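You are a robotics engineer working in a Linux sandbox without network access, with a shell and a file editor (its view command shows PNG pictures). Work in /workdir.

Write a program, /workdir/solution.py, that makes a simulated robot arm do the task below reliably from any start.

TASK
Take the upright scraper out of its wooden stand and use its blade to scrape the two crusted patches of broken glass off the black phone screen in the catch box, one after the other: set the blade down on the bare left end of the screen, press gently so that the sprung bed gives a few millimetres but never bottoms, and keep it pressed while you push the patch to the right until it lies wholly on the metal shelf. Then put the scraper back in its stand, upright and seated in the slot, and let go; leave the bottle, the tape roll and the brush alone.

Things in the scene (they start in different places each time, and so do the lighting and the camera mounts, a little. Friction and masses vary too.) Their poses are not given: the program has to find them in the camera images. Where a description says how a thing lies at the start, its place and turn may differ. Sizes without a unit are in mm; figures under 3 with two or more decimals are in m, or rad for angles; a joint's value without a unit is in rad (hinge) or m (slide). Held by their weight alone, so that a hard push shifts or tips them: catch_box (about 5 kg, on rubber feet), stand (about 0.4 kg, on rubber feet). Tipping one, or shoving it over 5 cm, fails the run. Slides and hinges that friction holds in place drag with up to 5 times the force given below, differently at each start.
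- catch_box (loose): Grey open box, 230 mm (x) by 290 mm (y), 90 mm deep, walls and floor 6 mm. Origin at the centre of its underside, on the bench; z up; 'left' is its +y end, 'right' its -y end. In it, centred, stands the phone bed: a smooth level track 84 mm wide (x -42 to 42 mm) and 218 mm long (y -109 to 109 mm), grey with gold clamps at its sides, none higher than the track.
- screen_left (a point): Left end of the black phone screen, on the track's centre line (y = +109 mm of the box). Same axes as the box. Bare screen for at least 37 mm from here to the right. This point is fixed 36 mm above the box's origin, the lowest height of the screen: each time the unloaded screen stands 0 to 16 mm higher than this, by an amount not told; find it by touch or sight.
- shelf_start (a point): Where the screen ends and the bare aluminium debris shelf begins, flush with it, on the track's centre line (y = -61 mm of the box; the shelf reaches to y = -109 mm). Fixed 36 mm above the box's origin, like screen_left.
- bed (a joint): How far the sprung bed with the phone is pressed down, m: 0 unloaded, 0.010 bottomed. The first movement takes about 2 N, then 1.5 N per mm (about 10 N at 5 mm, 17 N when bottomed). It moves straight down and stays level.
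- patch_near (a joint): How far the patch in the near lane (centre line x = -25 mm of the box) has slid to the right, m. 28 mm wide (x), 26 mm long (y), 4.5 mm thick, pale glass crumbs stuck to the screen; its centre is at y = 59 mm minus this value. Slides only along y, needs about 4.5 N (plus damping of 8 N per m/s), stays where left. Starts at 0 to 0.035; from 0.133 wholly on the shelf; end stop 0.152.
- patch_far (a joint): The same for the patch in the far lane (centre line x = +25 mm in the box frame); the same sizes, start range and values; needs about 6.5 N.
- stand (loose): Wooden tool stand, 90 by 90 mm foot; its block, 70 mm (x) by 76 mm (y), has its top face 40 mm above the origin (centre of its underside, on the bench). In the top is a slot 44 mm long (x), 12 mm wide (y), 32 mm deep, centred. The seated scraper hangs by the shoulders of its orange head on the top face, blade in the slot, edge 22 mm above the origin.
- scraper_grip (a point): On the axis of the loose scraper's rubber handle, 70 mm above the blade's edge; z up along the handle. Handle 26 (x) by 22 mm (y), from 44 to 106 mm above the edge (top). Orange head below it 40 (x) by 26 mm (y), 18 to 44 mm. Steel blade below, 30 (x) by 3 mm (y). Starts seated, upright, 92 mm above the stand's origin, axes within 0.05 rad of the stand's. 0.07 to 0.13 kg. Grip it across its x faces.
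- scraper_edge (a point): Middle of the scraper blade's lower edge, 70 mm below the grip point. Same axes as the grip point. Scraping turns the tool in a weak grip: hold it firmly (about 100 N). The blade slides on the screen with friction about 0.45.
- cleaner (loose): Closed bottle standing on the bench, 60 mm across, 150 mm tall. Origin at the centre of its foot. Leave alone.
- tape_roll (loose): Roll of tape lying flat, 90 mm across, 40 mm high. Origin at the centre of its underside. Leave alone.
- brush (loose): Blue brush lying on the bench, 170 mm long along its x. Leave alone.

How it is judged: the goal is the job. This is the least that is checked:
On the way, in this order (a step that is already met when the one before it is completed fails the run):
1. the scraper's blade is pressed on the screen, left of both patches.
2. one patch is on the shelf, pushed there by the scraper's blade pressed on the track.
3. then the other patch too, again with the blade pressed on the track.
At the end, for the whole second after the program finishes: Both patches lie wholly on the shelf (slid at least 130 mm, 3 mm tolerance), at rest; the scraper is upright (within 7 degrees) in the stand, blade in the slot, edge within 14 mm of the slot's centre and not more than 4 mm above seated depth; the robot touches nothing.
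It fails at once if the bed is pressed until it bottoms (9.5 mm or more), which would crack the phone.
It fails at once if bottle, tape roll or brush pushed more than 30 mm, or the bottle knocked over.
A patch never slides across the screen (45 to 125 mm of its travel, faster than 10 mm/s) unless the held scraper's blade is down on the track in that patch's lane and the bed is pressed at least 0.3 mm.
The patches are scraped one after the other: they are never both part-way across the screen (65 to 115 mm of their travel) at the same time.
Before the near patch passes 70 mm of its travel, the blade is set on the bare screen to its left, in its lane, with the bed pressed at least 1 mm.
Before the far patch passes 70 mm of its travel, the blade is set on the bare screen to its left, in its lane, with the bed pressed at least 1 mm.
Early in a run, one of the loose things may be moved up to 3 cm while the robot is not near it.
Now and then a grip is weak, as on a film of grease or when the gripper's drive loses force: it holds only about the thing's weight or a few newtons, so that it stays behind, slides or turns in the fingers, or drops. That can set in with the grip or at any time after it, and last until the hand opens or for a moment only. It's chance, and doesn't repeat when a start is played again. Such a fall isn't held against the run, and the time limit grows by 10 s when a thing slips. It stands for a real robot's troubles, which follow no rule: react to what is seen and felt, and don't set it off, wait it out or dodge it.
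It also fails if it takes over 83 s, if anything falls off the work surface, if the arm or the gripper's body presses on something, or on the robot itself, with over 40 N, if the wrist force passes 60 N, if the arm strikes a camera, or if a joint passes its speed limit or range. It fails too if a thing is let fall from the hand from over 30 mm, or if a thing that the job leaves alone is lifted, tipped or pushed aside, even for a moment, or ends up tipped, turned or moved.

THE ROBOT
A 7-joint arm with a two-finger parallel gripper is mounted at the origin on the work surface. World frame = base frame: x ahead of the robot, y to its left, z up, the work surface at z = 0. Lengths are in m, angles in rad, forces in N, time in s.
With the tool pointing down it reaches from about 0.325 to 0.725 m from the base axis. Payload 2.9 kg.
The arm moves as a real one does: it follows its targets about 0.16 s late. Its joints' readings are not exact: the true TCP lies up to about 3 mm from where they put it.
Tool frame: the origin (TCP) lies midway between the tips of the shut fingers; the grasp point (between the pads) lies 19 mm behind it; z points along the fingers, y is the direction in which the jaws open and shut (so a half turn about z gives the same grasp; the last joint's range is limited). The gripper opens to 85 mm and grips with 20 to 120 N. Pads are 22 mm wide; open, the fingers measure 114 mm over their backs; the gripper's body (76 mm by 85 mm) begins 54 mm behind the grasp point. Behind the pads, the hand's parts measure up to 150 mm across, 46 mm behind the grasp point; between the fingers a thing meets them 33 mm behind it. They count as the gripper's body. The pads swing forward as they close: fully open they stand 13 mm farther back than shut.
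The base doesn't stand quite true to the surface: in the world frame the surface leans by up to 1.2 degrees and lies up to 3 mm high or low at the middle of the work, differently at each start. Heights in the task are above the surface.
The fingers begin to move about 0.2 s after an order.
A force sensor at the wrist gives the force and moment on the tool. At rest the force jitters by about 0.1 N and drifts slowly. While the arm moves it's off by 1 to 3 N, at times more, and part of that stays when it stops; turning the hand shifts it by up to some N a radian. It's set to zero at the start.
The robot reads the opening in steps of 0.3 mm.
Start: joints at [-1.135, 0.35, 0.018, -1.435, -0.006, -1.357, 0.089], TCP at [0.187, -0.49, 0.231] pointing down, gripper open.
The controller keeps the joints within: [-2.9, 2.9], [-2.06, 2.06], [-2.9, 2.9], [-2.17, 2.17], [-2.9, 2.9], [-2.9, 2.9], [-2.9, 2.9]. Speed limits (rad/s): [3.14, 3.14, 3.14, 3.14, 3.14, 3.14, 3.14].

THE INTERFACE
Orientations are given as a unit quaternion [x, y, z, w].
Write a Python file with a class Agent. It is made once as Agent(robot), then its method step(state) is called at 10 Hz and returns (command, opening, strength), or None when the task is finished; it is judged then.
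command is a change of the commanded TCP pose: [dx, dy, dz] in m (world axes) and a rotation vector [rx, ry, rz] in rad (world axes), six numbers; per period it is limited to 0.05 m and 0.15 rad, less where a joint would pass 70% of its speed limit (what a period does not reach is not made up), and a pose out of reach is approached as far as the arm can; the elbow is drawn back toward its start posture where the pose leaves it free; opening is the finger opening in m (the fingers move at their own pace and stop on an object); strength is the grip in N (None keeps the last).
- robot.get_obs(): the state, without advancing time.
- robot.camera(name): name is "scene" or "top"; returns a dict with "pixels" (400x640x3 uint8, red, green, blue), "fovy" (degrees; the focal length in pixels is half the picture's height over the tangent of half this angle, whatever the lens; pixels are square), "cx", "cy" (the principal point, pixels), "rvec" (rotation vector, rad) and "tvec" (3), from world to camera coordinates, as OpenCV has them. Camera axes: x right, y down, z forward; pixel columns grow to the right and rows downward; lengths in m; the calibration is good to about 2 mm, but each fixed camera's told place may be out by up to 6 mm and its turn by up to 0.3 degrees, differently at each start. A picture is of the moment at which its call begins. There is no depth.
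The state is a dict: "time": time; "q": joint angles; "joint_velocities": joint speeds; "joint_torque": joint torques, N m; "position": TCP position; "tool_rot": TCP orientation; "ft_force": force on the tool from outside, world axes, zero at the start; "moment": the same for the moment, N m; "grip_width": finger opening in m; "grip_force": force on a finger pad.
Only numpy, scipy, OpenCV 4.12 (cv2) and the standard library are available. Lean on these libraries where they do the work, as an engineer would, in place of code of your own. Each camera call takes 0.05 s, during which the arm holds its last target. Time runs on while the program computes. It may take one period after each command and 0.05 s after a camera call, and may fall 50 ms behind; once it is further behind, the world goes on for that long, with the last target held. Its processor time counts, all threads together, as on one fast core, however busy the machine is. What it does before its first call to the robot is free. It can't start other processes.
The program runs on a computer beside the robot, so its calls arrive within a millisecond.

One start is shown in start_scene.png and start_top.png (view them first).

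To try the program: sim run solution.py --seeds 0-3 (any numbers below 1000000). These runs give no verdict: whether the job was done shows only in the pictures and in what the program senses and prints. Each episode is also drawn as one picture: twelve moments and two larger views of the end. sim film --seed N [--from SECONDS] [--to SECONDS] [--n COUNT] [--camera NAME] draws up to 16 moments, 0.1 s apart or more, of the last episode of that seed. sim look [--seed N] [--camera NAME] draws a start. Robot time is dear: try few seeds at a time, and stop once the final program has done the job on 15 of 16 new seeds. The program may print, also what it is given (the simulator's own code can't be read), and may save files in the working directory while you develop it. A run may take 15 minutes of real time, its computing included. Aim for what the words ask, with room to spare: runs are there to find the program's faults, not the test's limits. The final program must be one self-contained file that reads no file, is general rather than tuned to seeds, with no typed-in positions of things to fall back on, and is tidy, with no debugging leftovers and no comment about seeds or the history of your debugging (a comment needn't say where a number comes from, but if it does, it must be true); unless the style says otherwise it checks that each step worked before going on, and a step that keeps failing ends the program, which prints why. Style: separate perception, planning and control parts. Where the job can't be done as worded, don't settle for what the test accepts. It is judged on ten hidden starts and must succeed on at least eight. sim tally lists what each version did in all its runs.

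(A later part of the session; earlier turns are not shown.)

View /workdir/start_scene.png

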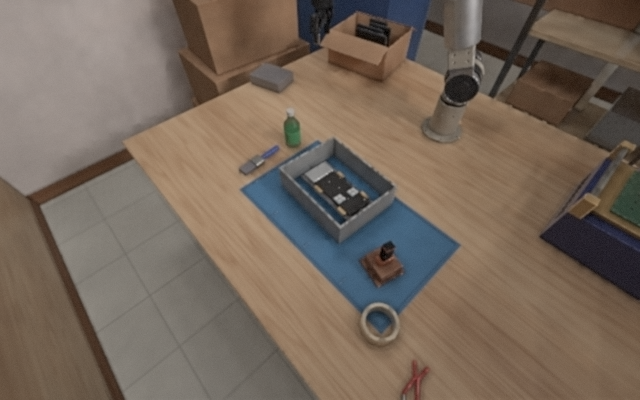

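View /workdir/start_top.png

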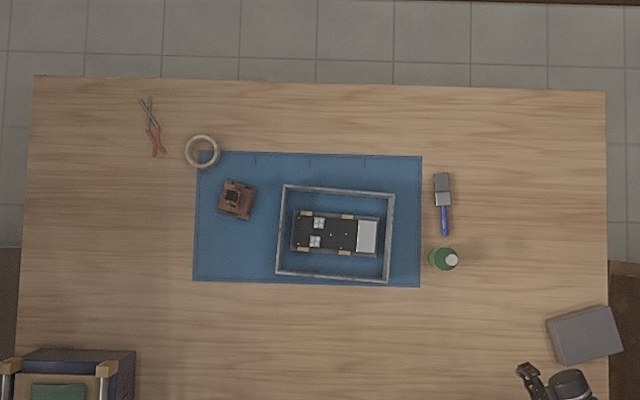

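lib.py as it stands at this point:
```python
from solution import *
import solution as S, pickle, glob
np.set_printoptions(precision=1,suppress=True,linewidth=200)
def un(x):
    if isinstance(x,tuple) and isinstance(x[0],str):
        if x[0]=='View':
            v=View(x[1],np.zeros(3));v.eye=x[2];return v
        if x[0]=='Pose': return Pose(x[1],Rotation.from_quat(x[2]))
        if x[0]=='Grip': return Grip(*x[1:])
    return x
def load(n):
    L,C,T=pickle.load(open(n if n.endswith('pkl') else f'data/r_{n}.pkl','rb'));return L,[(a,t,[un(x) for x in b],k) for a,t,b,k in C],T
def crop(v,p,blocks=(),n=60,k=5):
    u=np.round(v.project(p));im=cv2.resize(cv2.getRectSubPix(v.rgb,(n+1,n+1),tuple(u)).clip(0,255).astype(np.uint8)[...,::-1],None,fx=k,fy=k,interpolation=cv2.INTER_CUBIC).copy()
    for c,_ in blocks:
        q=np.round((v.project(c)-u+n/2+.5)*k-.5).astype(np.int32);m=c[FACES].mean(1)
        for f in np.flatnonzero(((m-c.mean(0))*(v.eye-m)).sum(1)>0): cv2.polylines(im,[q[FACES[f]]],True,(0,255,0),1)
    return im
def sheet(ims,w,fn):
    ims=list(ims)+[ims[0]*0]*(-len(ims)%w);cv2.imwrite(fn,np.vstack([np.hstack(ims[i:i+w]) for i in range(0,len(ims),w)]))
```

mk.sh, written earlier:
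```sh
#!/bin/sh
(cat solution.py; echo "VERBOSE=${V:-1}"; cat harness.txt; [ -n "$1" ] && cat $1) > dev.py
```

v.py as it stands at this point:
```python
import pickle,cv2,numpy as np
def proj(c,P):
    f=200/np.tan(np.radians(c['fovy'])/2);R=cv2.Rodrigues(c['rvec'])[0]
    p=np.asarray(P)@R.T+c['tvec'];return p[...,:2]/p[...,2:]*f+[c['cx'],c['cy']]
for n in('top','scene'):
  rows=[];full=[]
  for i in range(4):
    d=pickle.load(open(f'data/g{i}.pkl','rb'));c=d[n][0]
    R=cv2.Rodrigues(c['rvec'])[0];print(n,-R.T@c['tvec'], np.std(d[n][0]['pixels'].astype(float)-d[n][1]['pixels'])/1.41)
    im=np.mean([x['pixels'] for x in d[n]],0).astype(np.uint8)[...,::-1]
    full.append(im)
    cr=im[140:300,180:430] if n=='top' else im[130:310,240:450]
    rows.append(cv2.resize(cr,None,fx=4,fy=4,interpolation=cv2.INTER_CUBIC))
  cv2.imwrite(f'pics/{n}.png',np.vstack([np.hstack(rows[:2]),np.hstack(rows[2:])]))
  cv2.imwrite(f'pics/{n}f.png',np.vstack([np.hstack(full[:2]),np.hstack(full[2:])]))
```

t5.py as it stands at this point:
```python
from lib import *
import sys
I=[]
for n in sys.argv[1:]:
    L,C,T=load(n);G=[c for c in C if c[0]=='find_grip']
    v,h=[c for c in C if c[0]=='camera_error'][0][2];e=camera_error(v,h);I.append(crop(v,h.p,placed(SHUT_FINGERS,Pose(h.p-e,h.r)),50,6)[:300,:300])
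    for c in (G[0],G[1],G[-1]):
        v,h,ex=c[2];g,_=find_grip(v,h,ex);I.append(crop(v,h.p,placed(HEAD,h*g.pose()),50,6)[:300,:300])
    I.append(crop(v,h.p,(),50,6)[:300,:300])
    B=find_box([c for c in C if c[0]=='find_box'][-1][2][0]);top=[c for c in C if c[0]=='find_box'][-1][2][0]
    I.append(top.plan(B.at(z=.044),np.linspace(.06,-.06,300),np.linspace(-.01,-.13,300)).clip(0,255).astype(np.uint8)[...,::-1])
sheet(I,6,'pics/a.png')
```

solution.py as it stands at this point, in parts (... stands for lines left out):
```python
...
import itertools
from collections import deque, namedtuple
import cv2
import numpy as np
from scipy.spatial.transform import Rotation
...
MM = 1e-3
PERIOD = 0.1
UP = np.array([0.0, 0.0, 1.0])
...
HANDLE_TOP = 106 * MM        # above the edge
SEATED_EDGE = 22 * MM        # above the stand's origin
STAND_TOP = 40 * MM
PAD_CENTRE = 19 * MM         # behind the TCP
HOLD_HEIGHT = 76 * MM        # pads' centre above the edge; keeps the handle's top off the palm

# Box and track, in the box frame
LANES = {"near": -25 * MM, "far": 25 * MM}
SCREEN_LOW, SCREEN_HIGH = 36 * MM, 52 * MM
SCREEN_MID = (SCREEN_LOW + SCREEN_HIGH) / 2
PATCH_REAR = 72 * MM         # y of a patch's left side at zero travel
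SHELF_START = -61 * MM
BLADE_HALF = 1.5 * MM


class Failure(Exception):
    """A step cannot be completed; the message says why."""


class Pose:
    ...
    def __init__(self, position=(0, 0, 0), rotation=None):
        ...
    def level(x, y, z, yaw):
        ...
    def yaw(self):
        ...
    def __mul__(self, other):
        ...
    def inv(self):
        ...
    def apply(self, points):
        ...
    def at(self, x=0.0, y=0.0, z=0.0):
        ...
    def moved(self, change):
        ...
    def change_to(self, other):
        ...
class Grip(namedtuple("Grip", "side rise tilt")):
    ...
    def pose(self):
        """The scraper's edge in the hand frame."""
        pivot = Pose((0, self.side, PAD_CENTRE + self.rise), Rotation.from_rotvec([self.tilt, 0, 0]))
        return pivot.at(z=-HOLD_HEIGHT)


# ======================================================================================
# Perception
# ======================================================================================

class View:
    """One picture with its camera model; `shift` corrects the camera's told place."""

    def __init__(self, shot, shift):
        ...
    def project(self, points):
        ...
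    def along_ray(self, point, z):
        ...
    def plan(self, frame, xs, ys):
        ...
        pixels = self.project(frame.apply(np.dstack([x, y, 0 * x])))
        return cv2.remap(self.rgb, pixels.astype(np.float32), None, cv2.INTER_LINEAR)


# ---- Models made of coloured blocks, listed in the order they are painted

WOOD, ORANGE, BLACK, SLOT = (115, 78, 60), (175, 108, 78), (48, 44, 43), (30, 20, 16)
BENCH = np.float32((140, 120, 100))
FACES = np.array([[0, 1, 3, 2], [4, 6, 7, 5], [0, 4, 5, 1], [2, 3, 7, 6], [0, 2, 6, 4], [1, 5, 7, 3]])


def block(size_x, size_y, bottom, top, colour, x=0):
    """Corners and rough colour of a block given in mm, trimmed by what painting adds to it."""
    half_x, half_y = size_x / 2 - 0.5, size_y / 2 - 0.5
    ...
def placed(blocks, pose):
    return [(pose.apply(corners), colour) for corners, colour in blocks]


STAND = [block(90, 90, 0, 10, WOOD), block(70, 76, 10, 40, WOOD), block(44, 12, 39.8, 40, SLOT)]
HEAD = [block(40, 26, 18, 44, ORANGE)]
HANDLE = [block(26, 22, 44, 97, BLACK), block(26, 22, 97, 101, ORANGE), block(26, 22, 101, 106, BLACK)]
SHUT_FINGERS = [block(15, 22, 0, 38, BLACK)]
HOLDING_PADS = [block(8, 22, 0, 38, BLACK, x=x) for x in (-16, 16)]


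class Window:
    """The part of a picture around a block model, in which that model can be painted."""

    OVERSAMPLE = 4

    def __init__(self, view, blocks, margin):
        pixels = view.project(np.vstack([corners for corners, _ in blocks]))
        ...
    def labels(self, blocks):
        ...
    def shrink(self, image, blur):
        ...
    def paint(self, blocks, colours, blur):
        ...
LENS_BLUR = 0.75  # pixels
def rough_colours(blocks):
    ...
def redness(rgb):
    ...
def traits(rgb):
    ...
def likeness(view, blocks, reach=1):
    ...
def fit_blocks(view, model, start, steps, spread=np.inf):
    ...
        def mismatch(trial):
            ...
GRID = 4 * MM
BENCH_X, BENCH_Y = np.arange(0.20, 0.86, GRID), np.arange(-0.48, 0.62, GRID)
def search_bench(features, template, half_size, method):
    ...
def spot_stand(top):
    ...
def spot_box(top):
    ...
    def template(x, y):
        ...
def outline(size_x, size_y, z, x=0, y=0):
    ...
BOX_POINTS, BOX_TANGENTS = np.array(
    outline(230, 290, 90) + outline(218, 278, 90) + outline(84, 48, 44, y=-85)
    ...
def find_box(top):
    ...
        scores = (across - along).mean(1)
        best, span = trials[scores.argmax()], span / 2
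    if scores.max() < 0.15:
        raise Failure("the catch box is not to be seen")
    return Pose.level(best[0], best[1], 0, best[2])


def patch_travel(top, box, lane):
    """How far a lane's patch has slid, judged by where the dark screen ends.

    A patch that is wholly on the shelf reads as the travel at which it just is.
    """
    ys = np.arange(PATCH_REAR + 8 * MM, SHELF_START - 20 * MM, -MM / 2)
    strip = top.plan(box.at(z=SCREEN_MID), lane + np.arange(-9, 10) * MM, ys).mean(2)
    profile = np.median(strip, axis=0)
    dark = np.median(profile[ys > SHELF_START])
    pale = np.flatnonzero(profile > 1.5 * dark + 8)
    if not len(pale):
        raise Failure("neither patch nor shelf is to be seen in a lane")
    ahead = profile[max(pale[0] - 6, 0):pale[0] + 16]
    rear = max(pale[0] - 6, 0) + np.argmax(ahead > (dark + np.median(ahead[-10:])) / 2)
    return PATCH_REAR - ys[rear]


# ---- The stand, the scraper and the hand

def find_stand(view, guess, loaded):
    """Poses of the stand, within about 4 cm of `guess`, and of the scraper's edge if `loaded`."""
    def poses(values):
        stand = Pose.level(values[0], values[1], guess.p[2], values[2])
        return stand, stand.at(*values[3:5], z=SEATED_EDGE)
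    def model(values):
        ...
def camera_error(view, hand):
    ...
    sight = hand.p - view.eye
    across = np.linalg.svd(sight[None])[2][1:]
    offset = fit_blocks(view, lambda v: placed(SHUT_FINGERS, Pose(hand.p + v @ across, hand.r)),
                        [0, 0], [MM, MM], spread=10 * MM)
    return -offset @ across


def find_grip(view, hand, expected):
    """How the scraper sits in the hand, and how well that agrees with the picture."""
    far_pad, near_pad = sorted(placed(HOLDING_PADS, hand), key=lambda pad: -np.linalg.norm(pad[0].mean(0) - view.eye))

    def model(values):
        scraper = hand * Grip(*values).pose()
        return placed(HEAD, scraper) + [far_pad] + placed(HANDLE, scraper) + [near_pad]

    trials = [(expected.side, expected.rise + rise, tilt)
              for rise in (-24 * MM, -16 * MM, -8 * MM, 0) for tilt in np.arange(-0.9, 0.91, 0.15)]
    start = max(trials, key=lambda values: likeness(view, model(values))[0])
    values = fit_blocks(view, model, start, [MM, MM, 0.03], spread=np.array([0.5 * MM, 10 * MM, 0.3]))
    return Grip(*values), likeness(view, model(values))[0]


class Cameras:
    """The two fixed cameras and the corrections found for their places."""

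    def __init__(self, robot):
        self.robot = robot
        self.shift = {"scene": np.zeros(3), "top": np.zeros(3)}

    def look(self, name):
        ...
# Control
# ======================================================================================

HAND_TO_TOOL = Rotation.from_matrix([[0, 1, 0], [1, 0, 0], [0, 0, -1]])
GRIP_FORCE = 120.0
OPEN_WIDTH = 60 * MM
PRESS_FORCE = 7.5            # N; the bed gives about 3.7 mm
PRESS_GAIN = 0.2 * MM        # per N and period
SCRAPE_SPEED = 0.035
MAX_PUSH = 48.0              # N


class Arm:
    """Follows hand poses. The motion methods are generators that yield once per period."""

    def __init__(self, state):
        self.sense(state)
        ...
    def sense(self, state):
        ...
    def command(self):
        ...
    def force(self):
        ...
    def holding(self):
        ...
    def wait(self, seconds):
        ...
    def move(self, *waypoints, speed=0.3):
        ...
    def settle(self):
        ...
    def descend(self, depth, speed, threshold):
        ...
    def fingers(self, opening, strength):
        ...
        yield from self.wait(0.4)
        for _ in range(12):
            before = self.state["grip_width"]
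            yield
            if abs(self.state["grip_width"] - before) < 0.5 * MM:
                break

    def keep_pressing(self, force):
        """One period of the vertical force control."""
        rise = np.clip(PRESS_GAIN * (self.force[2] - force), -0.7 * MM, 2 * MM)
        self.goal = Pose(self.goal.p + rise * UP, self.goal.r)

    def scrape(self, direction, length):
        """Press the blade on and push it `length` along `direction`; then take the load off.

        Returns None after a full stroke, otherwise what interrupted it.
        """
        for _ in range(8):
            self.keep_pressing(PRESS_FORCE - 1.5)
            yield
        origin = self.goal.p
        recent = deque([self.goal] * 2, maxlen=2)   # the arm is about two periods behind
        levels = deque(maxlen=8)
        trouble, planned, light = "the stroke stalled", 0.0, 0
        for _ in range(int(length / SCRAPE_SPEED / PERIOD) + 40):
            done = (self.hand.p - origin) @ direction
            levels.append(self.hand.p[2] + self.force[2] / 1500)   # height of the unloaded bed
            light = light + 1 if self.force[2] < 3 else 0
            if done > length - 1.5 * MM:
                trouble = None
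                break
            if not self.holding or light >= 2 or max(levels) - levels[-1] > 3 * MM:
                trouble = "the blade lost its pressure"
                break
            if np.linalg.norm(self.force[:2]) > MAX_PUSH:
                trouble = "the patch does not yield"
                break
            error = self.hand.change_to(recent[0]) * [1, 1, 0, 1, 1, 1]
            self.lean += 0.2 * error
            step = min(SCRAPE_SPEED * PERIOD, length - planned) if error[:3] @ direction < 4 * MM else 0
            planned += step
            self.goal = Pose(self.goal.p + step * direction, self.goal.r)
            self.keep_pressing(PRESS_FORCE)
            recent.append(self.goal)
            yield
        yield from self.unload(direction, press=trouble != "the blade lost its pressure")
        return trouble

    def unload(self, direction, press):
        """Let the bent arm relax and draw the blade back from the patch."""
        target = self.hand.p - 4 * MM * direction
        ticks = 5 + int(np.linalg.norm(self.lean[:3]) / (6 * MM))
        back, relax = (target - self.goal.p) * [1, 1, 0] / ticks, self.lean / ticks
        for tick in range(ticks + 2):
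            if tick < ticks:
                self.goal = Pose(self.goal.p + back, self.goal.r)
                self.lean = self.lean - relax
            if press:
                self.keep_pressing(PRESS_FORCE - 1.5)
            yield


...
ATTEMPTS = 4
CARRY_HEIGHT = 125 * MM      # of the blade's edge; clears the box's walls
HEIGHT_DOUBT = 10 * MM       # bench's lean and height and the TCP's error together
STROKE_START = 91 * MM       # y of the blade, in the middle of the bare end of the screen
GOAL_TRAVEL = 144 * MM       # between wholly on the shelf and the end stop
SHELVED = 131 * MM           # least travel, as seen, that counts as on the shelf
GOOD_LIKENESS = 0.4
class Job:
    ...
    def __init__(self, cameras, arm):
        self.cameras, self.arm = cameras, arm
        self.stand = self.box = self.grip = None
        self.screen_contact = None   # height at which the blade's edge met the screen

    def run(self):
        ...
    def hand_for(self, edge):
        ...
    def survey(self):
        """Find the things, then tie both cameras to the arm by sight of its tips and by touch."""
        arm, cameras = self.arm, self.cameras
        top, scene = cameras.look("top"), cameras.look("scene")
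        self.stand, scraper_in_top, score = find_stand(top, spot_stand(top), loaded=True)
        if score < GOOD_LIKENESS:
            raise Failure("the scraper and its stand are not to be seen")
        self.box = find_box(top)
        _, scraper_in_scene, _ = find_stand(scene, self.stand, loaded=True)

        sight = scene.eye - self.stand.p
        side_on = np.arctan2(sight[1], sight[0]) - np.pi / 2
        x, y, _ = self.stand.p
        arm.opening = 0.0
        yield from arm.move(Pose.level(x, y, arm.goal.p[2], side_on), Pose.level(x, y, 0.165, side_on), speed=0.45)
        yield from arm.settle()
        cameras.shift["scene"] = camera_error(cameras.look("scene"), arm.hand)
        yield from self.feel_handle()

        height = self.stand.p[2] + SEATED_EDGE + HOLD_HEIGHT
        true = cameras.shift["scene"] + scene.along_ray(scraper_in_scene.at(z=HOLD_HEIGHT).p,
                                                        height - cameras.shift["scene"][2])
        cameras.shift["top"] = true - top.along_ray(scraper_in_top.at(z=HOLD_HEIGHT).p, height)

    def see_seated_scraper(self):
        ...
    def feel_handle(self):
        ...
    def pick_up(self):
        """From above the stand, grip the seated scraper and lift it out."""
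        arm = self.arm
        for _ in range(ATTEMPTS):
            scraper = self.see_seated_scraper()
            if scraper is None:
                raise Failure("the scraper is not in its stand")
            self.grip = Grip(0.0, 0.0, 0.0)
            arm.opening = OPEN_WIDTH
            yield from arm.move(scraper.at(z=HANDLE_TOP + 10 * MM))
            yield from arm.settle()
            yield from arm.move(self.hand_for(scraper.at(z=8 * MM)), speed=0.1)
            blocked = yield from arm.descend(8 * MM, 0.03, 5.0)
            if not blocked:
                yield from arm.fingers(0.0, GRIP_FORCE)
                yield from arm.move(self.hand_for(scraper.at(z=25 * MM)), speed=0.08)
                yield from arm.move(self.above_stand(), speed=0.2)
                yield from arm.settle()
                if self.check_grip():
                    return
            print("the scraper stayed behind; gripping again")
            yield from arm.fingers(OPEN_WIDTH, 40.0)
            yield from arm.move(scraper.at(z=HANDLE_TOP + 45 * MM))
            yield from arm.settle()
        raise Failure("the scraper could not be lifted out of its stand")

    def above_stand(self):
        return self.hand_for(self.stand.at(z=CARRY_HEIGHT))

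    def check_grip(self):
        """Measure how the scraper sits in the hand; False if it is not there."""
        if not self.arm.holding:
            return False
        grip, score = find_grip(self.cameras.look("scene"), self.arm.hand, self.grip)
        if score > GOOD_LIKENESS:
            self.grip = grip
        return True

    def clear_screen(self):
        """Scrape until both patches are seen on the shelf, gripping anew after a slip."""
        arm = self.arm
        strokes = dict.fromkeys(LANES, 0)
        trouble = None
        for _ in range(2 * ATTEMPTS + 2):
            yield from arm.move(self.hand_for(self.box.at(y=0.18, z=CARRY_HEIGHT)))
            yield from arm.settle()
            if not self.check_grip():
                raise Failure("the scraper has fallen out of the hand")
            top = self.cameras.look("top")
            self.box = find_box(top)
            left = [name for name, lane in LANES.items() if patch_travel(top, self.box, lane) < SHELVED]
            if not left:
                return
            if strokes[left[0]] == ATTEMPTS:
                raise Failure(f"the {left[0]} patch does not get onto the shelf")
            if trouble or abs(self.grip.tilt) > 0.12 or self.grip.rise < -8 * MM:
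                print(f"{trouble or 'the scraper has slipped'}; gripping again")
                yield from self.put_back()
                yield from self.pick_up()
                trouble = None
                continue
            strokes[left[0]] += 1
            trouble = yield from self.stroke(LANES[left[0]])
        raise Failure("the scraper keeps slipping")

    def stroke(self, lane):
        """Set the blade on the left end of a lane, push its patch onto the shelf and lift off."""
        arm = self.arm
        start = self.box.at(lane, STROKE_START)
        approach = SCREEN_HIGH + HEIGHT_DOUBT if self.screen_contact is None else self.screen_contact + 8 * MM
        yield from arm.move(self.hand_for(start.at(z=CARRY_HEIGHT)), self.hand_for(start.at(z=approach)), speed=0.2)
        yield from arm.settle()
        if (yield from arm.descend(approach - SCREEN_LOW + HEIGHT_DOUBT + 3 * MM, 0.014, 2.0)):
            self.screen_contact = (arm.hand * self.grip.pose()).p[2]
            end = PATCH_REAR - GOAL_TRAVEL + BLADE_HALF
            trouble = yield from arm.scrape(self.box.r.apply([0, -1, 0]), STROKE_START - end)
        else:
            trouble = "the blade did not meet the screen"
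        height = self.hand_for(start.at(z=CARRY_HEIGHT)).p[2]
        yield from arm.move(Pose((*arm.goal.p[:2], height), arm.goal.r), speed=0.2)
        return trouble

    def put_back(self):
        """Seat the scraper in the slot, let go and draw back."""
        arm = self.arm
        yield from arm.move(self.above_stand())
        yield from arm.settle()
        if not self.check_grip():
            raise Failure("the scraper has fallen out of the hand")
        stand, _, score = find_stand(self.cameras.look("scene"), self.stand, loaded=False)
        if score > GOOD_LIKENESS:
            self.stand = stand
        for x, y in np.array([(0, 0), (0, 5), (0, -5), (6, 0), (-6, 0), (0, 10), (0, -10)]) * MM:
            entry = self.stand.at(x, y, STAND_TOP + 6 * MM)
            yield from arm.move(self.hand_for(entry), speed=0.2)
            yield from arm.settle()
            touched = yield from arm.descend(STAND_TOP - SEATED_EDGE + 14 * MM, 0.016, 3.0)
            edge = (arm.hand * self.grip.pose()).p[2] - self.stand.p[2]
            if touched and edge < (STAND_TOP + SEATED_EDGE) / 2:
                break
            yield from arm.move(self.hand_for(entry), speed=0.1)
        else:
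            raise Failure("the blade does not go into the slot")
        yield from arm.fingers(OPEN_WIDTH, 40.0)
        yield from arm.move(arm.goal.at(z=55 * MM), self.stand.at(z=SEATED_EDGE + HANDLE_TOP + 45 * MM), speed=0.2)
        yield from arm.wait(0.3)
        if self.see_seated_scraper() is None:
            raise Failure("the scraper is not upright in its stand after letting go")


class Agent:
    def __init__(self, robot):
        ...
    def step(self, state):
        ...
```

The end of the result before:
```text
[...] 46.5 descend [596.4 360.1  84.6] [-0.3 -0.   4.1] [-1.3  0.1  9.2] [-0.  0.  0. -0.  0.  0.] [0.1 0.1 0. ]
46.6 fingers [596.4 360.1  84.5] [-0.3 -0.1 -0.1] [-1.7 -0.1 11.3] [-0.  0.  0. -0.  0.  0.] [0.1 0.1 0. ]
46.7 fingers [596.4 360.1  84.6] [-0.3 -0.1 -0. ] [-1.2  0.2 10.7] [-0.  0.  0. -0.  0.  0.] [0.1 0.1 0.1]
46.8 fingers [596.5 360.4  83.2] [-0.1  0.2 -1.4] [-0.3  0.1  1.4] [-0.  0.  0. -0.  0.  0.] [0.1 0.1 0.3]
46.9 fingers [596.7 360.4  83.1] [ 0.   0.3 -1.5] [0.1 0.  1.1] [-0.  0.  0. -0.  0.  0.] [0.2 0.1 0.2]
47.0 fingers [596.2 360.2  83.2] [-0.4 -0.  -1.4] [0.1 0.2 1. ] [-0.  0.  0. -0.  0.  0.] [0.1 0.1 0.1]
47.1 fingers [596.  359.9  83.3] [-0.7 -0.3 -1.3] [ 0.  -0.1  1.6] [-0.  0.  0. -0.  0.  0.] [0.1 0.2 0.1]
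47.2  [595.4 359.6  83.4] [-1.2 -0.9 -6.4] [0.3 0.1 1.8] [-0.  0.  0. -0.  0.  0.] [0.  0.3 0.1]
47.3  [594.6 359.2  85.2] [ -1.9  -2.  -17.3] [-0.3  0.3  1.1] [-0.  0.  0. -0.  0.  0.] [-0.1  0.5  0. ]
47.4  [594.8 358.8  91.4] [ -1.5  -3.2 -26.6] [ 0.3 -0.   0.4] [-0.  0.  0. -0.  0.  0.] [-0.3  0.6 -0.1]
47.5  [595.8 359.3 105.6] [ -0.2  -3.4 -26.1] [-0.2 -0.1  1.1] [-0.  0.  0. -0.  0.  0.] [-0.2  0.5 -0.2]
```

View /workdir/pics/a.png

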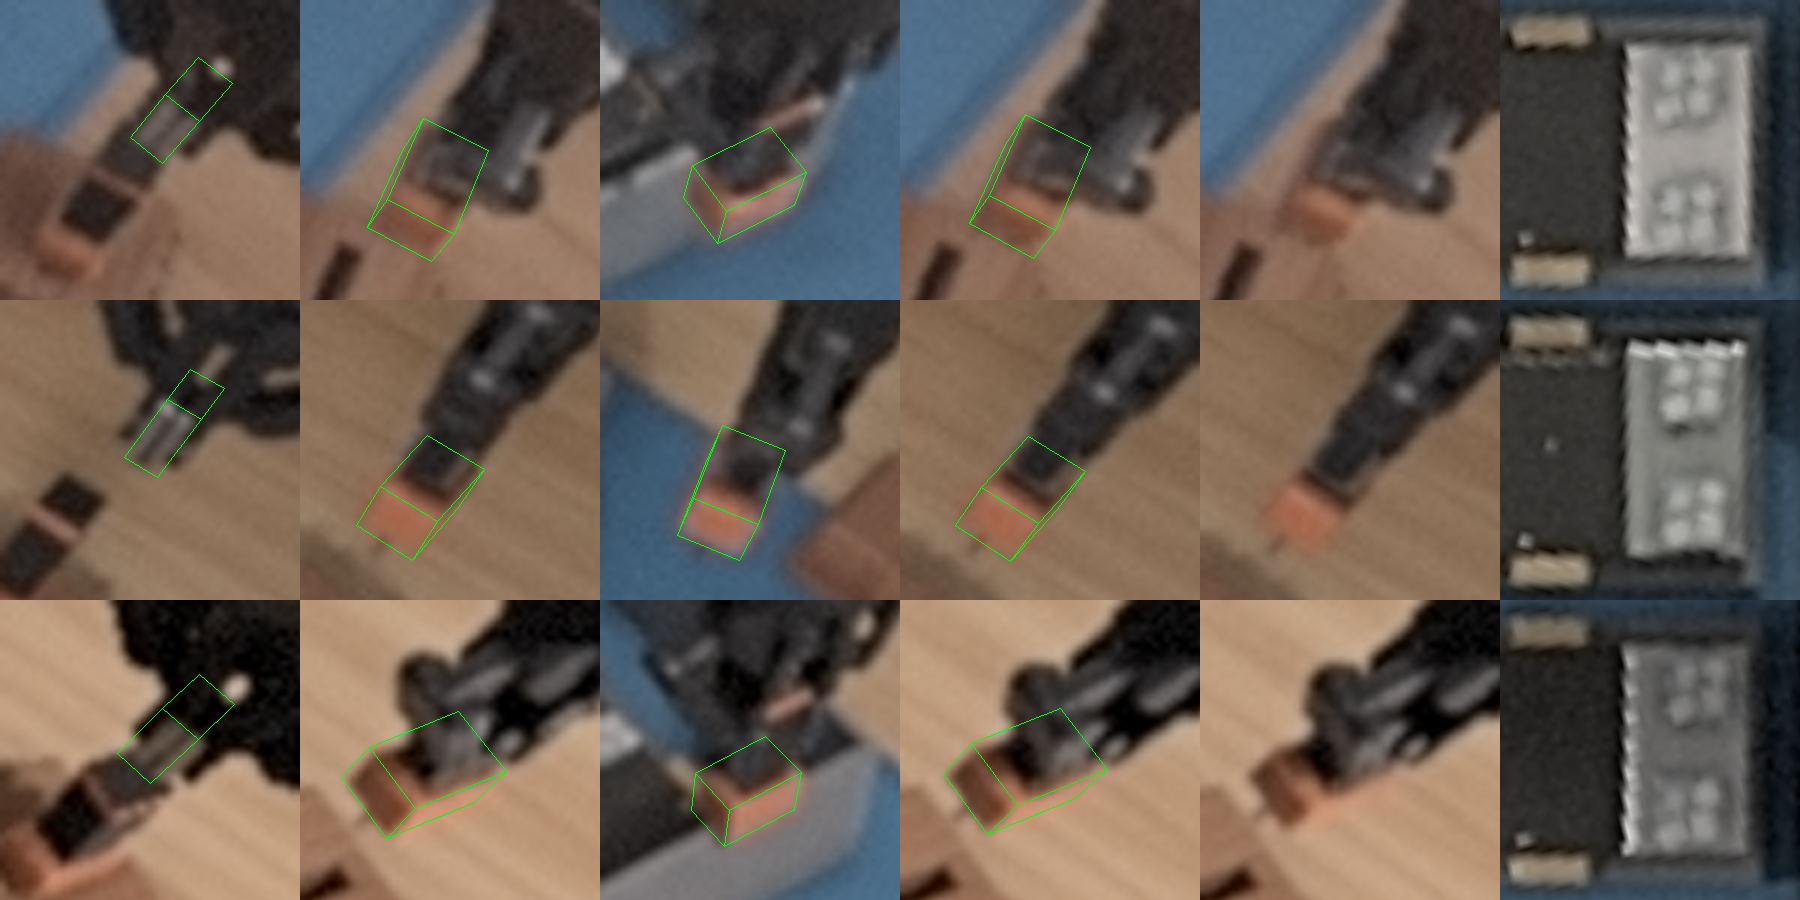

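```bash
cd /workdir; cat > ex2.txt <<'E'
_P=[]
def _run(self):
    arm=self.arm;arm.opening=0
    yield from arm.move(Pose.level(.5,.2,.25,-np.pi/2),speed=.5)
    for p,rv in(((.62,.3,.38),(0,-.7,0)),((.7,.33,.5),(0,-.8,0))):
        for yaw in(-np.pi/2,0):
            yield from arm.move(Pose(p,Rotation.from_rotvec(rv)*Rotation.from_rotvec(yaw*UP)))
            yield from arm.wait(.6);_CALLS.append(('x',0,[_plain(self.cameras.look('scene')),_plain(arm.hand)],{}))
Job.run=_run
E
./mk.sh ex2.txt; sim run dev.py --seeds 1; python3 - <<'E'
from lib import *
import os
L,C,T=load(max(glob.glob('data/r_*'),key=os.path.getmtime))
I=[]
for c in C:
    if c[0]=='x':
        v,h=c[2];print(h.p,np.linalg.norm(h.p-v.eye));I.append(crop(v,h.apply([0,0,.03]),placed(SHUT_FINGERS,h),100,8))
sheet(I,2,'pics/a.png')
E
```

View /workdir/pics/a.png

```text
seed 1: ran (12.8 s)
  peaks (forces smoothed over 0.04 s; joint_speed as a share of its limit): {'wrist_N': 1.4, 'joint_speed': 0.43}
  printed:
    done: both patches are on the shelf and the scraper is back in its stand
    name 625_883 shifts {'scene': array([0., 0., 0.]), 'top': array([0., 0., 0.])}
seed 1 drawn, picture: /workdir/pics/film_22_1.png
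1 run
[0.6 0.3 0.4] 0.5221469169758746
[0.6 0.3 0.4] 0.5225731942293903
[0.7 0.3 0.5] 0.3814832970047082
[0.7 0.3 0.5] 0.38229905808848325
```

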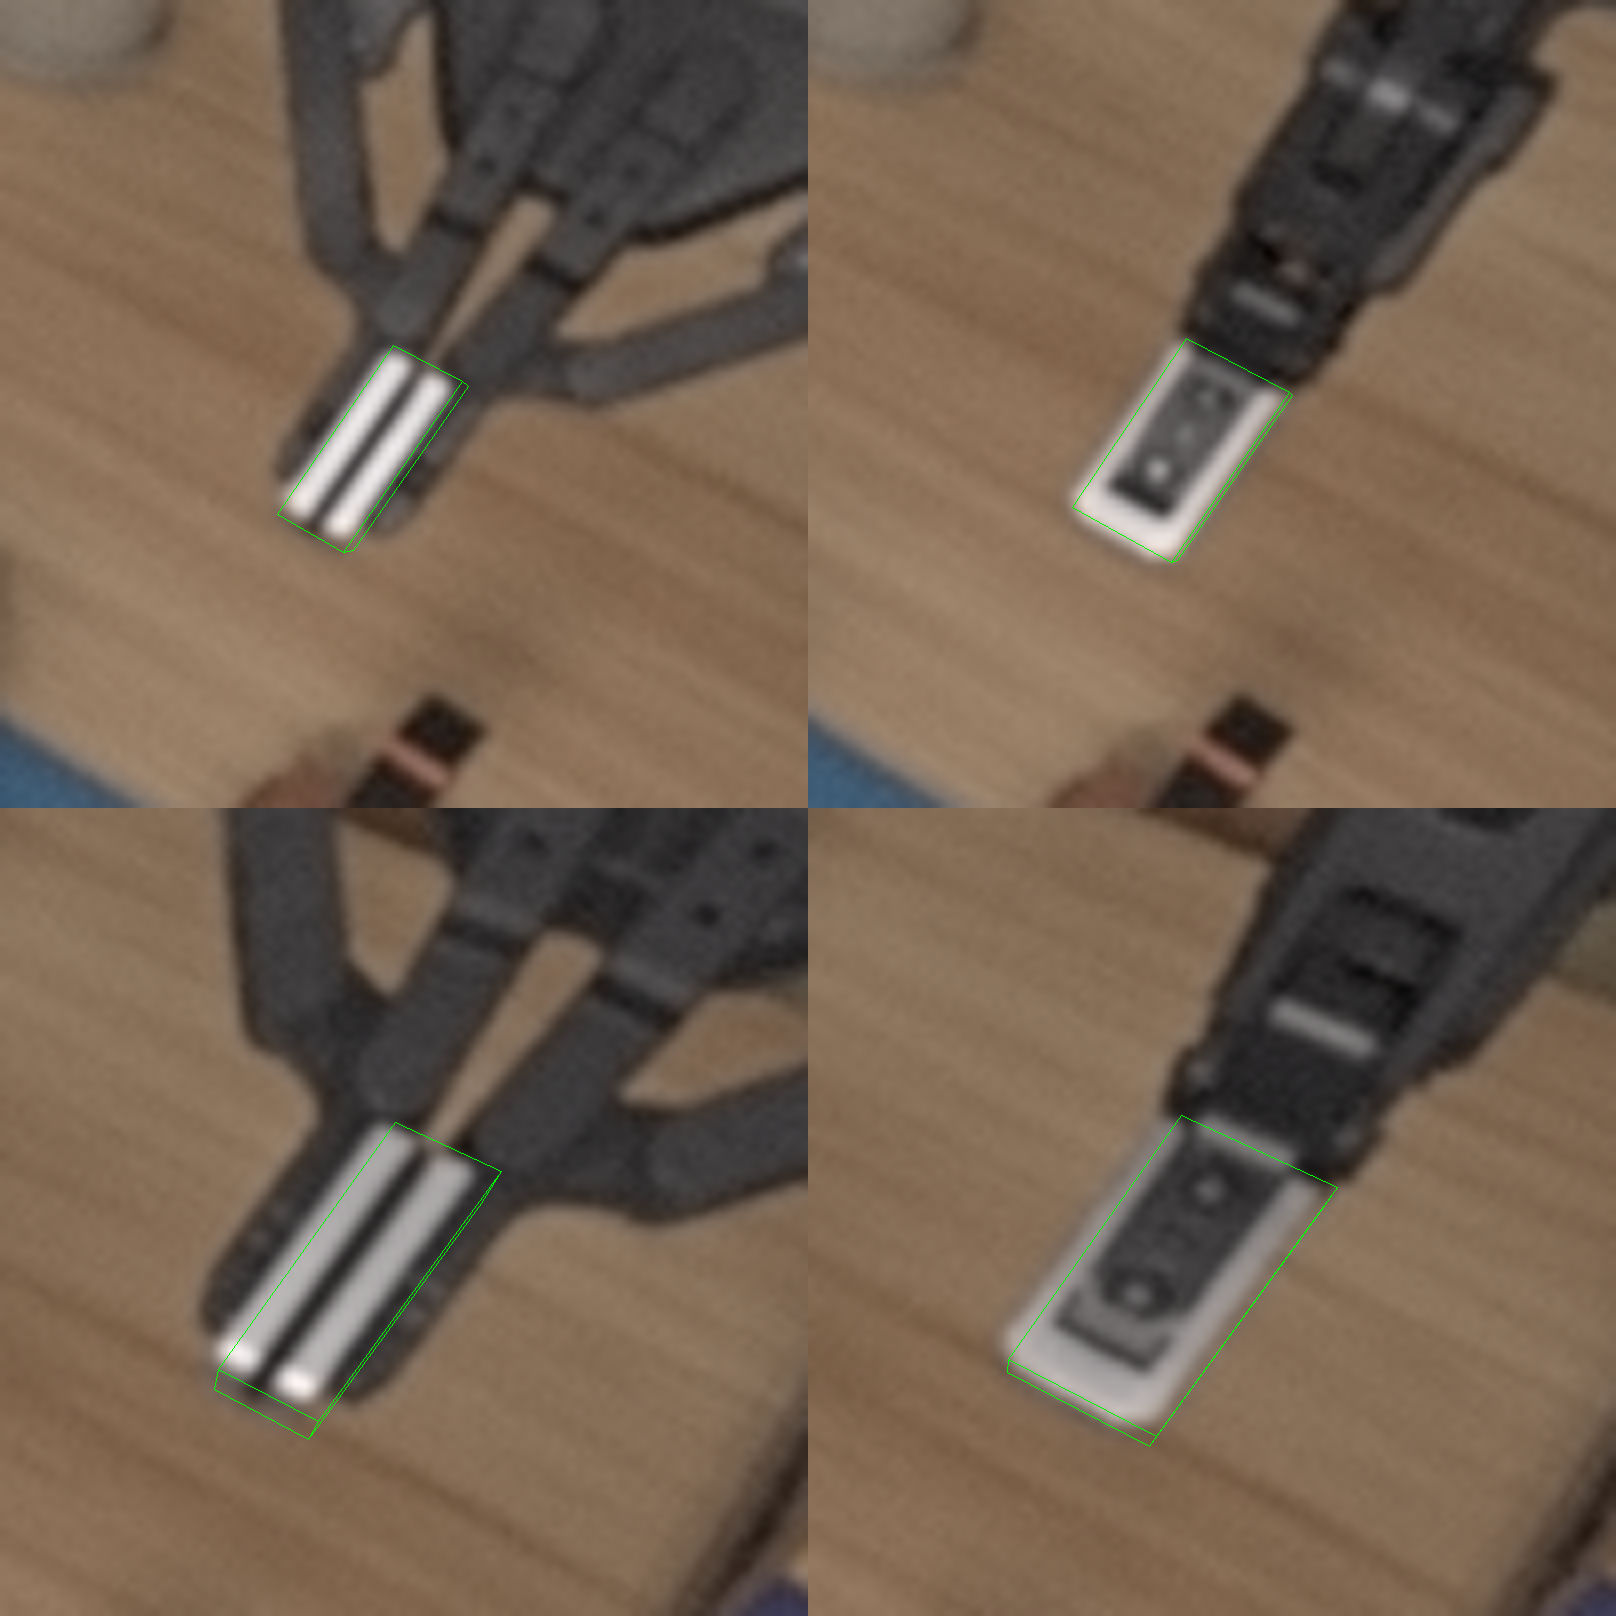

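```bash
cd /workdir; python3 - <<'E'
s=open('solution.py').read()
def rep(a,b,n=1):
    global s
    assert a in s,a
    s=s.replace(a,b)
def between(a,b,new):
    global s
    i=s.index(a);j=s.index(b,i);s=s[:i]+new+s[j:]
rep("BENCH = np.float32((140, 120, 100))","STEEL, BENCH = (110, 105, 100), np.float32((140, 120, 100))")
between("SHUT_FINGERS =","class Window",'''SHUT_FINGERS = ([block(7, 13, 5, 38, BLACK, x=x) for x in (-10, 10)] + [block(15, 22, 0, 38, STEEL)]
                + [block(2.5, 22, 0, 38, BLACK), block(32, 30, 38, 62, BLACK)])
HOLDING_FINGERS = [[block(8, 22, 0, 38, BLACK, x=16 * side), block(7, 13, 5, 38, BLACK, x=22 * side)]
                   for side in (-1, 1)]


''')
between("def patch_travel","# ---- The stand, the scraper",'''def screen_end(top, box, x, half_width):
    """The y at which a strip of the dark screen, followed from the left, meets something pale."""
    step, reach = MM / 4, 16
    ys = np.arange(PATCH_REAR + 14 * MM, SHELF_START - 16 * MM, -step)
    strip = top.plan(box.at(z=SCREEN_MID), x + np.linspace(-half_width, half_width, 15), ys).mean(2)
    profile = np.percentile(strip, 35, axis=0)   # single crumbs do not count
    before, after = profile[:-2 * reach], profile[2 * reach:]
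    rising = np.flatnonzero(after + 15 > 1.5 * (before + 15))
    if not len(rising):
        raise Failure("neither patch nor shelf is to be seen on the track")
    edge = profile[rising[0]:rising[0] + 3 * reach]
    return ys[rising[0] + np.argmax(edge > (edge[0] + edge[2 * reach:].mean()) / 2)]


def patch_travel(top, box, lane):
    """How far a lane's patch has slid. Once wholly on the shelf, it reads as just on it."""
    error = screen_end(top, box, 0, 9 * MM) - SHELF_START
    return PATCH_REAR - screen_end(top, box, lane, 10 * MM) + error


''')
between("def find_grip","class Cameras",'''def find_grip(view, hand):
    """How the scraper sits in the hand, and how well that agrees with the picture."""
    facing = 1 if hand.inv().apply(view.eye)[0] > 0 else -1
    far_finger, near_finger = (placed(finger, hand) for finger in HOLDING_FINGERS[::facing])

    def model(values):
        scraper = hand * Grip(*values).pose()
        return placed(HEAD, scraper) + far_finger[::-1] + placed(HANDLE, scraper) + near_finger

    trials = itertools.product([0], np.arange(-32, 1, 8) * MM, np.linspace(-1.05, 1.05, 15))
    start = max(trials, key=lambda values: likeness(view, model(values))[0])
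    values = fit_blocks(view, model, start, [MM, MM, 0.03], spread=np.array([0.25 * MM, 10 * MM, 0.3]))
    return Grip(*values), likeness(view, model(values))[0]


''')
rep('''        return pivot.at(z=-HOLD_HEIGHT)
''','''        return pivot.at(z=-HOLD_HEIGHT)

    @staticmethod
    def of(hand, edge):
        """The grip of a hand that closes on a scraper whose edge is at `edge`."""
        pivot = hand.inv() * edge.at(z=HOLD_HEIGHT)
        return Grip(pivot.p[1], pivot.p[2] - PAD_CENTRE, pivot.r.as_rotvec()[0])

    def slipped(self):
        return abs(self.tilt) > 0.15 or abs(self.rise) > 9 * MM
''')
between("    def keep_pressing","    def unload",'''    def keep_pressing(self, force):
        """One period of the vertical force control, which is quicker to give way than to press."""
        excess = self.force[2] - force
        rise = np.clip(PRESS_GAIN * (excess + max(excess - 2, 0)), -0.7 * MM, 2.5 * MM)
        self.goal = Pose(self.goal.p + rise * UP, self.goal.r)

    def scrape(self, direction, length):
        """Press the blade on and push it `length` along `direction`; then take the load off.

        Returns None after a full stroke, otherwise what interrupted it.
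        """
        for _ in range(6):
            self.keep_pressing(LIGHT_PRESS)
            yield
        origin = self.goal.p
        goals = deque([self.goal] * 2, maxlen=2)   # the arm is about two periods behind
        levels, pushes = deque(maxlen=12), deque(maxlen=10)
        trouble, planned, light = "the stroke stalled", 0.0, 0
        for tick in range(int(length / SCRAPE_SPEED / PERIOD) + 70):
            remaining = length - (self.hand.p - origin) @ direction
            pushes.append(-self.force @ direction)
            levels.append(self.hand.p[2] + self.force[2] / BED_STIFFNESS)   # steady while the grip holds
            light = light + 1 if self.force[2] < 2.5 else 0
            at_end_stop = remaining < 15 * MM and min(pushes) > 5 and pushes[-1] > np.median(pushes) + 5
            if remaining < 2.5 * MM or at_end_stop:
                trouble = None
                break
            if not self.holding or light >= 3 or max(levels) - levels[-1] > 3.5 * MM:
                trouble = LOST_PRESSURE
                break
            if pushes[-1] > MAX_PUSH:
                trouble = "the patch does not yield"
                break
            error = self.hand.change_to(goals[0]) * [1, 1, 0, 1, 1, 1]
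            self.lean += 0.2 * error
            easing = np.clip((12 * MM - error[:3] @ direction) / (8 * MM), 0, 1) * min((tick + 1) / 6, 1)
            step = min(SCRAPE_SPEED * PERIOD * easing, length - planned)
            planned += step
            self.goal = Pose(self.goal.p + step * direction, self.goal.r)
            self.keep_pressing(np.interp(tick, (4, 12), (LIGHT_PRESS, PRESS_FORCE)))
            goals.append(self.goal)
            yield
        yield from self.unload(direction, press=trouble != LOST_PRESSURE)
        return trouble

''')
rep("self.keep_pressing(PRESS_FORCE - 1.5)","self.keep_pressing(PRESS_FORCE)")
rep("PRESS_GAIN = 0.2","LIGHT_PRESS = 5.5            # N; 2.3 mm, as the arm may sag when its joints start to turn\nPRESS_GAIN = 0.2")
rep("SCRAPE_SPEED = 0.035","SCRAPE_SPEED = 0.04")
rep("MAX_PUSH = 48.0              # N","MAX_PUSH = 48.0              # N\nLOST_PRESSURE = \"the blade lost its pressure\"")
rep("BLADE_HALF = 1.5 * MM","BLADE_HALF = 1.5 * MM\nBED_STIFFNESS = 1.5 / MM     # N/m")
rep("Pose.level(x, y, 0.165, side_on)","Pose.level(x, y, height, side_on)")
rep("        arm.opening = 0.0\n","""        elevation = np.arctan2(sight[2], np.hypot(*sight[:2]))
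        height = SEATED_EDGE + HANDLE_TOP + 40 * MM / np.cos(elevation)   # tips are seen clear of the handle
        arm.opening = 0.0
""")
rep("""                yield from arm.fingers(0.0, GRIP_FORCE)
""","""                yield from arm.fingers(0.0, GRIP_FORCE)
                self.grip, self.grip_bias = Grip.of(arm.hand, scraper), {}
""")
rep("""                yield from arm.move(self.hand_for(scraper.at(z=25 * MM)), speed=0.08)
                yield from arm.move(self.above_stand(), speed=0.2)
                yield from arm.settle()
                if self.check_grip():""","""                yield from arm.move(arm.goal.at(z=28 * MM), self.above(self.stand), speed=0.15)
                yield from arm.settle()
                if self.check_grip("stand"):""")
between("    def above_stand","    def clear_screen",'''    def above(self, place):
        """The level hand pose that carries the scraper over a place, clear of everything."""
        return place.at(z=CARRY_HEIGHT + HOLD_HEIGHT - PAD_CENTRE)

    def check_grip(self, viewpoint):
        """Update how the scraper sits in the hand; False if it is not there.

        The first look from each viewpoint tells the measurement's bias, unless it shows a slip.
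        """
        if not self.arm.holding:
            return False
        seen, score = find_grip(self.cameras.look("scene"), self.arm.hand)
        if score > GOOD_LIKENESS:
            difference = np.subtract(seen, self.grip)
            bias = self.grip_bias.setdefault(viewpoint, difference * (not Grip(*difference).slipped()))
            self.grip = Grip(*(seen - bias))
        return True

''')
rep("arm.move(self.hand_for(self.box.at(y=0.18, z=CARRY_HEIGHT)))","arm.move(self.above(self.box.at(y=0.18)))")
rep("""            if not self.check_grip():
                raise Failure("the scraper has fallen out of the hand")
            top""","""            if not self.check_grip("box"):
                raise Failure("the scraper has fallen out of the hand")
            top""")
rep("if not self.check_grip():","if not self.check_grip(\"stand\"):")
rep("self.above_stand()","self.above(self.stand)")
rep("abs(self.grip.tilt) > 0.12 or self.grip.rise < -8 * MM","self.grip.slipped()")
rep("        self.screen_contact = None ","        self.grip_bias = {}\n        self.screen_contact = None ")
rep("""        height = self.hand_for(start.at(z=CARRY_HEIGHT)).p[2]
        yield from arm.move(Pose((*arm.goal.p[:2], height), arm.goal.r), speed=0.2)""","""        yield from arm.move(Pose((*arm.goal.p[:2], self.above(self.box).p[2]), arm.goal.r), speed=0.2)""")
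open('solution.py','w').write(s)
E
sed -i 's/v,h,ex=c\[2\];g,_=find_grip(v,h,ex)/v,h=c[2][:2];g,_=find_grip(v,h)/' t5.py
cat > t6.py <<'E'
from lib import *
for f in sorted(glob.glob('data/r_*')):
    L,C,T=load(f);o=[]
    for c in C:
        if c[0]=='patch_travel': o.append(round(patch_travel(*c[2])*1e3,1))
    print(f,np.array(o))
for i in range(16):
    d=pickle.load(open(f'data/g{i}.pkl','rb'));top=View(d['top'][0],np.zeros(3));B=find_box(top)
    ys=np.arange(.086,-.077,-.00025);p=np.percentile(top.plan(B.at(z=.044),np.linspace(-.009,.009,15),ys).mean(2),35,axis=0)+15;r=p[32:]/p[:-32]
    print(i,round(screen_end(top,B,0,.009)*1e3,1),np.array([patch_travel(top,B,l)*1e3 for l in LANES.values()]),r[:500].max().round(2),r.max().round(2))
E
python3 t6.py; ./mk.sh; V=0 ./mk.sh; sim run dev.py --seeds 3-8
```

```text
data/r_261_804.pkl [  0.7  25.2 133.   25.2 133.  133.2]
data/r_38_673.pkl [ 24.2  15.7 133.   15.7 133.  133. ]
data/r_625_883.pkl []
0 -60.3 [24.5 15.7] 1.25 6.2
1 -60.8 [ 0.7 25. ] 1.09 4.5
2 -60.8 [27.2 10.2] 1.2 3.29
3 -59.8 [22.2 26.7] 1.41 7.58
4 -60.0 [16.7 18.5] 1.13 4.11
5 -60.3 [34.7 32. ] 1.21 3.67
6 -60.5 [28.2 35. ] 1.22 5.84
7 -60.8 [35.2 29.5] 1.12 2.93
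8 -60.8 [ 7.5 29.2] 1.11 6.79
9 -60.5 [29.7 35. ] 1.25 4.14
10 -61.3 [10.  5.] 1.22 6.85
11 -60.3 [27.5 30. ] 1.12 4.83
12 -60.8 [ 9.7 15. ] 1.22 4.52
13 -60.8 [33.7  1.2] 1.12 3.24
14 -60.0 [16.7 29.7] 1.17 4.7
15 -61.0 [25.7 13.7] 1.18 3.24
seed 3: ran (47.83 s, 0.98 s of it while the program computed)
  peaks (forces smoothed over 0.04 s; joint_speed as a share of its limit): {'wrist_N': 15.7, 'joint_speed': 0.4}
  printed:
    done: both patches are on the shelf and the scraper is back in its stand
    name 154_954 shifts {'scene': array([ 2.2,  0.3, -1.7]), 'top': array([2.8, 6.2, 0. ])}
     13.0 find_grip Grip(-0.4,-3.0,1.0deg) 0.5692
     15.0 find_grip Grip(-0.3,-3.2,-0.5deg) 0.5921
     25.0 scrape -> None maxFz 9.2 minFz 5.1 maxFxy 14.2 t 6.1
     27.5 find_grip Grip(-0.3,-1.6,-1.3deg) 0.5480
     36.5 scrape -> None maxFz 9.5 minFz 5.4 maxFxy 14.3 t 6.1
     39.5 find_grip Grip(-0.3,-1.9,-1.3deg) 0.5556
     41.0 find_grip Grip(-0.4,-3.5,0.9deg) 0.5891
seed 4: ran (33.62 s, 0.52 s of it while the program computed)
  peaks (forces smoothed over 0.04 s; joint_speed as a share of its limit): {'wrist_N': 9.16, 'joint_speed': 0.4}
  printed:
    the scraper has slipped; gripping again
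    giving up: the blade does not go into the slot
    name 882_11 shifts {'scene': array([-1.4,  0.2,  1.1]), 'top': array([-5.5,  0.4, -0. ])}
     12.5 find_grip Grip(0.0,10.4,4.8deg) 0.5319
     14.2 find_grip Grip(0.1,10.5,6.9deg) 0.5576
     15.8 find_grip Grip(0.3,10.4,4.5deg) 0.5282
seed 5: ran (47.11 s, 0.96 s of it while the program computed)
  peaks (forces smoothed over 0.04 s; joint_speed as a share of its limit): {'wrist_N': 16.01, 'joint_speed': 0.41}
  printed:
    done: both patches are on the shelf and the scraper is back in its stand
    name 132_891 shifts {'scene': array([ 2.4,  3.6, -2.8]), 'top': array([ 4.7,  0.8, -0. ])}
     12.5 find_grip Grip(-0.2,-3.8,1.1deg) 0.7411
     14.8 find_grip Grip(-0.2,-3.8,0.9deg) 0.6820
     24.5 scrape -> None maxFz 8.4 minFz 5.4 maxFxy 14.8 t 6.0
     27.2 find_grip Grip(-0.2,-3.9,1.6deg) 0.6968
     36.2 scrape -> None maxFz 8.5 minFz 5.5 maxFxy 14.8 t 6.1
     38.7 find_grip Grip(-0.2,-3.8,1.1deg) 0.6920
     40.7 find_grip Grip(-0.3,-3.9,1.1deg) 0.7388
seed 6: ran (47.07 s, 1.02 s of it while the program computed)
  peaks (forces smoothed over 0.04 s; joint_speed as a share of its limit): {'wrist_N': 15.46, 'joint_speed': 0.41}
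  printed:
    done: both patches are on the shelf and the scraper is back in its stand
    name 727_62 shifts {'scene': array([ 2. ,  0.9, -1.8]), 'top': array([4.2, 6.5, 0. ])}
     12.8 find_grip Grip(0.1,-3.3,-1.6deg) 0.4858
     14.8 find_grip Grip(-0.4,-4.4,-0.5deg) 0.5269
     24.6 scrape -> None maxFz 9.0 minFz 5.1 maxFxy 13.7 t 6.1
     27.4 find_grip Grip(-0.4,-3.2,1.9deg) 0.5491
     36.4 scrape -> None maxFz 9.8 minFz 5.5 maxFxy 14.1 t 6.2
     38.9 find_grip Grip(-0.5,-4.0,1.5deg) 0.5402
     40.7 find_grip Grip(0.2,-0.0,-1.5deg) 0.4730
seed 7: ran (48.16 s, 1.11 s of it while the program computed)
  peaks (forces smoothed over 0.04 s; joint_speed as a share of its limit): {'wrist_N': 15.43, 'joint_speed': 0.42}
  printed:
    done: both patches are on the shelf and the scraper is back in its stand
    name 128_901 shifts {'scene': array([ 4.5, -0.4, -4.3]), 'top': array([4. , 5.1, 0. ])}
     13.2 find_grip Grip(-0.2,-4.2,2.4deg) 0.8314
     15.4 find_grip Grip(0.1,-6.1,1.9deg) 0.6259
     25.6 scrape -> None maxFz 9.2 minFz 4.6 maxFxy 7.2 t 5.8
     28.4 find_grip Grip(0.1,-6.2,1.6deg) 0.6059
     37.3 scrape -> None maxFz 9.5 minFz 5.3 maxFxy 14.1 t 6.3
     39.8 find_grip Grip(-0.0,-6.3,1.5deg) 0.6060
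     41.8 find_grip Grip(-0.2,-7.8,2.4deg) 0.8247
seed 8: ran (47.79 s, 0.84 s of it while the program computed)
  peaks (forces smoothed over 0.04 s; joint_speed as a share of its limit): {'wrist_N': 16.11, 'joint_speed': 0.41}
  printed:
    done: both patches are on the shelf and the scraper is back in its stand
    name 640_882 shifts {'scene': array([-1.3,  2.3,  0.9]), 'top': array([ 3.6,  4.4, -0. ])}
     14.0 find_grip Grip(-0.1,-4.8,-1.6deg) 0.7129
     15.5 find_grip Grip(-0.1,-4.9,-2.3deg) 0.6704
     25.4 scrape -> None maxFz 8.9 minFz 5.5 maxFxy 14.3 t 6.1
     28.2 find_grip Grip(-0.0,-4.1,-4.7deg) 0.7070
     37.3 scrape -> None maxFz 8.6 minFz 5.8 maxFxy 14.5 t 6.4
     40.0 find_grip Grip(-0.1,-4.3,-4.2deg) 0.7018
     41.5 find_grip Grip(-0.1,-4.5,-1.6deg) 0.7168
seed 3 drawn, picture: /workdir/pics/film_28_3.png
seed 4 drawn, picture: /workdir/pics/film_28_4.png
seed 5 drawn, picture: /workdir/pics/film_28_5.png
seed 6 drawn, picture: /workdir/pics/film_28_6.png
seed 7 drawn, picture: /workdir/pics/film_28_7.png
seed 8 drawn, picture: /workdir/pics/film_28_8.png
6 run
```

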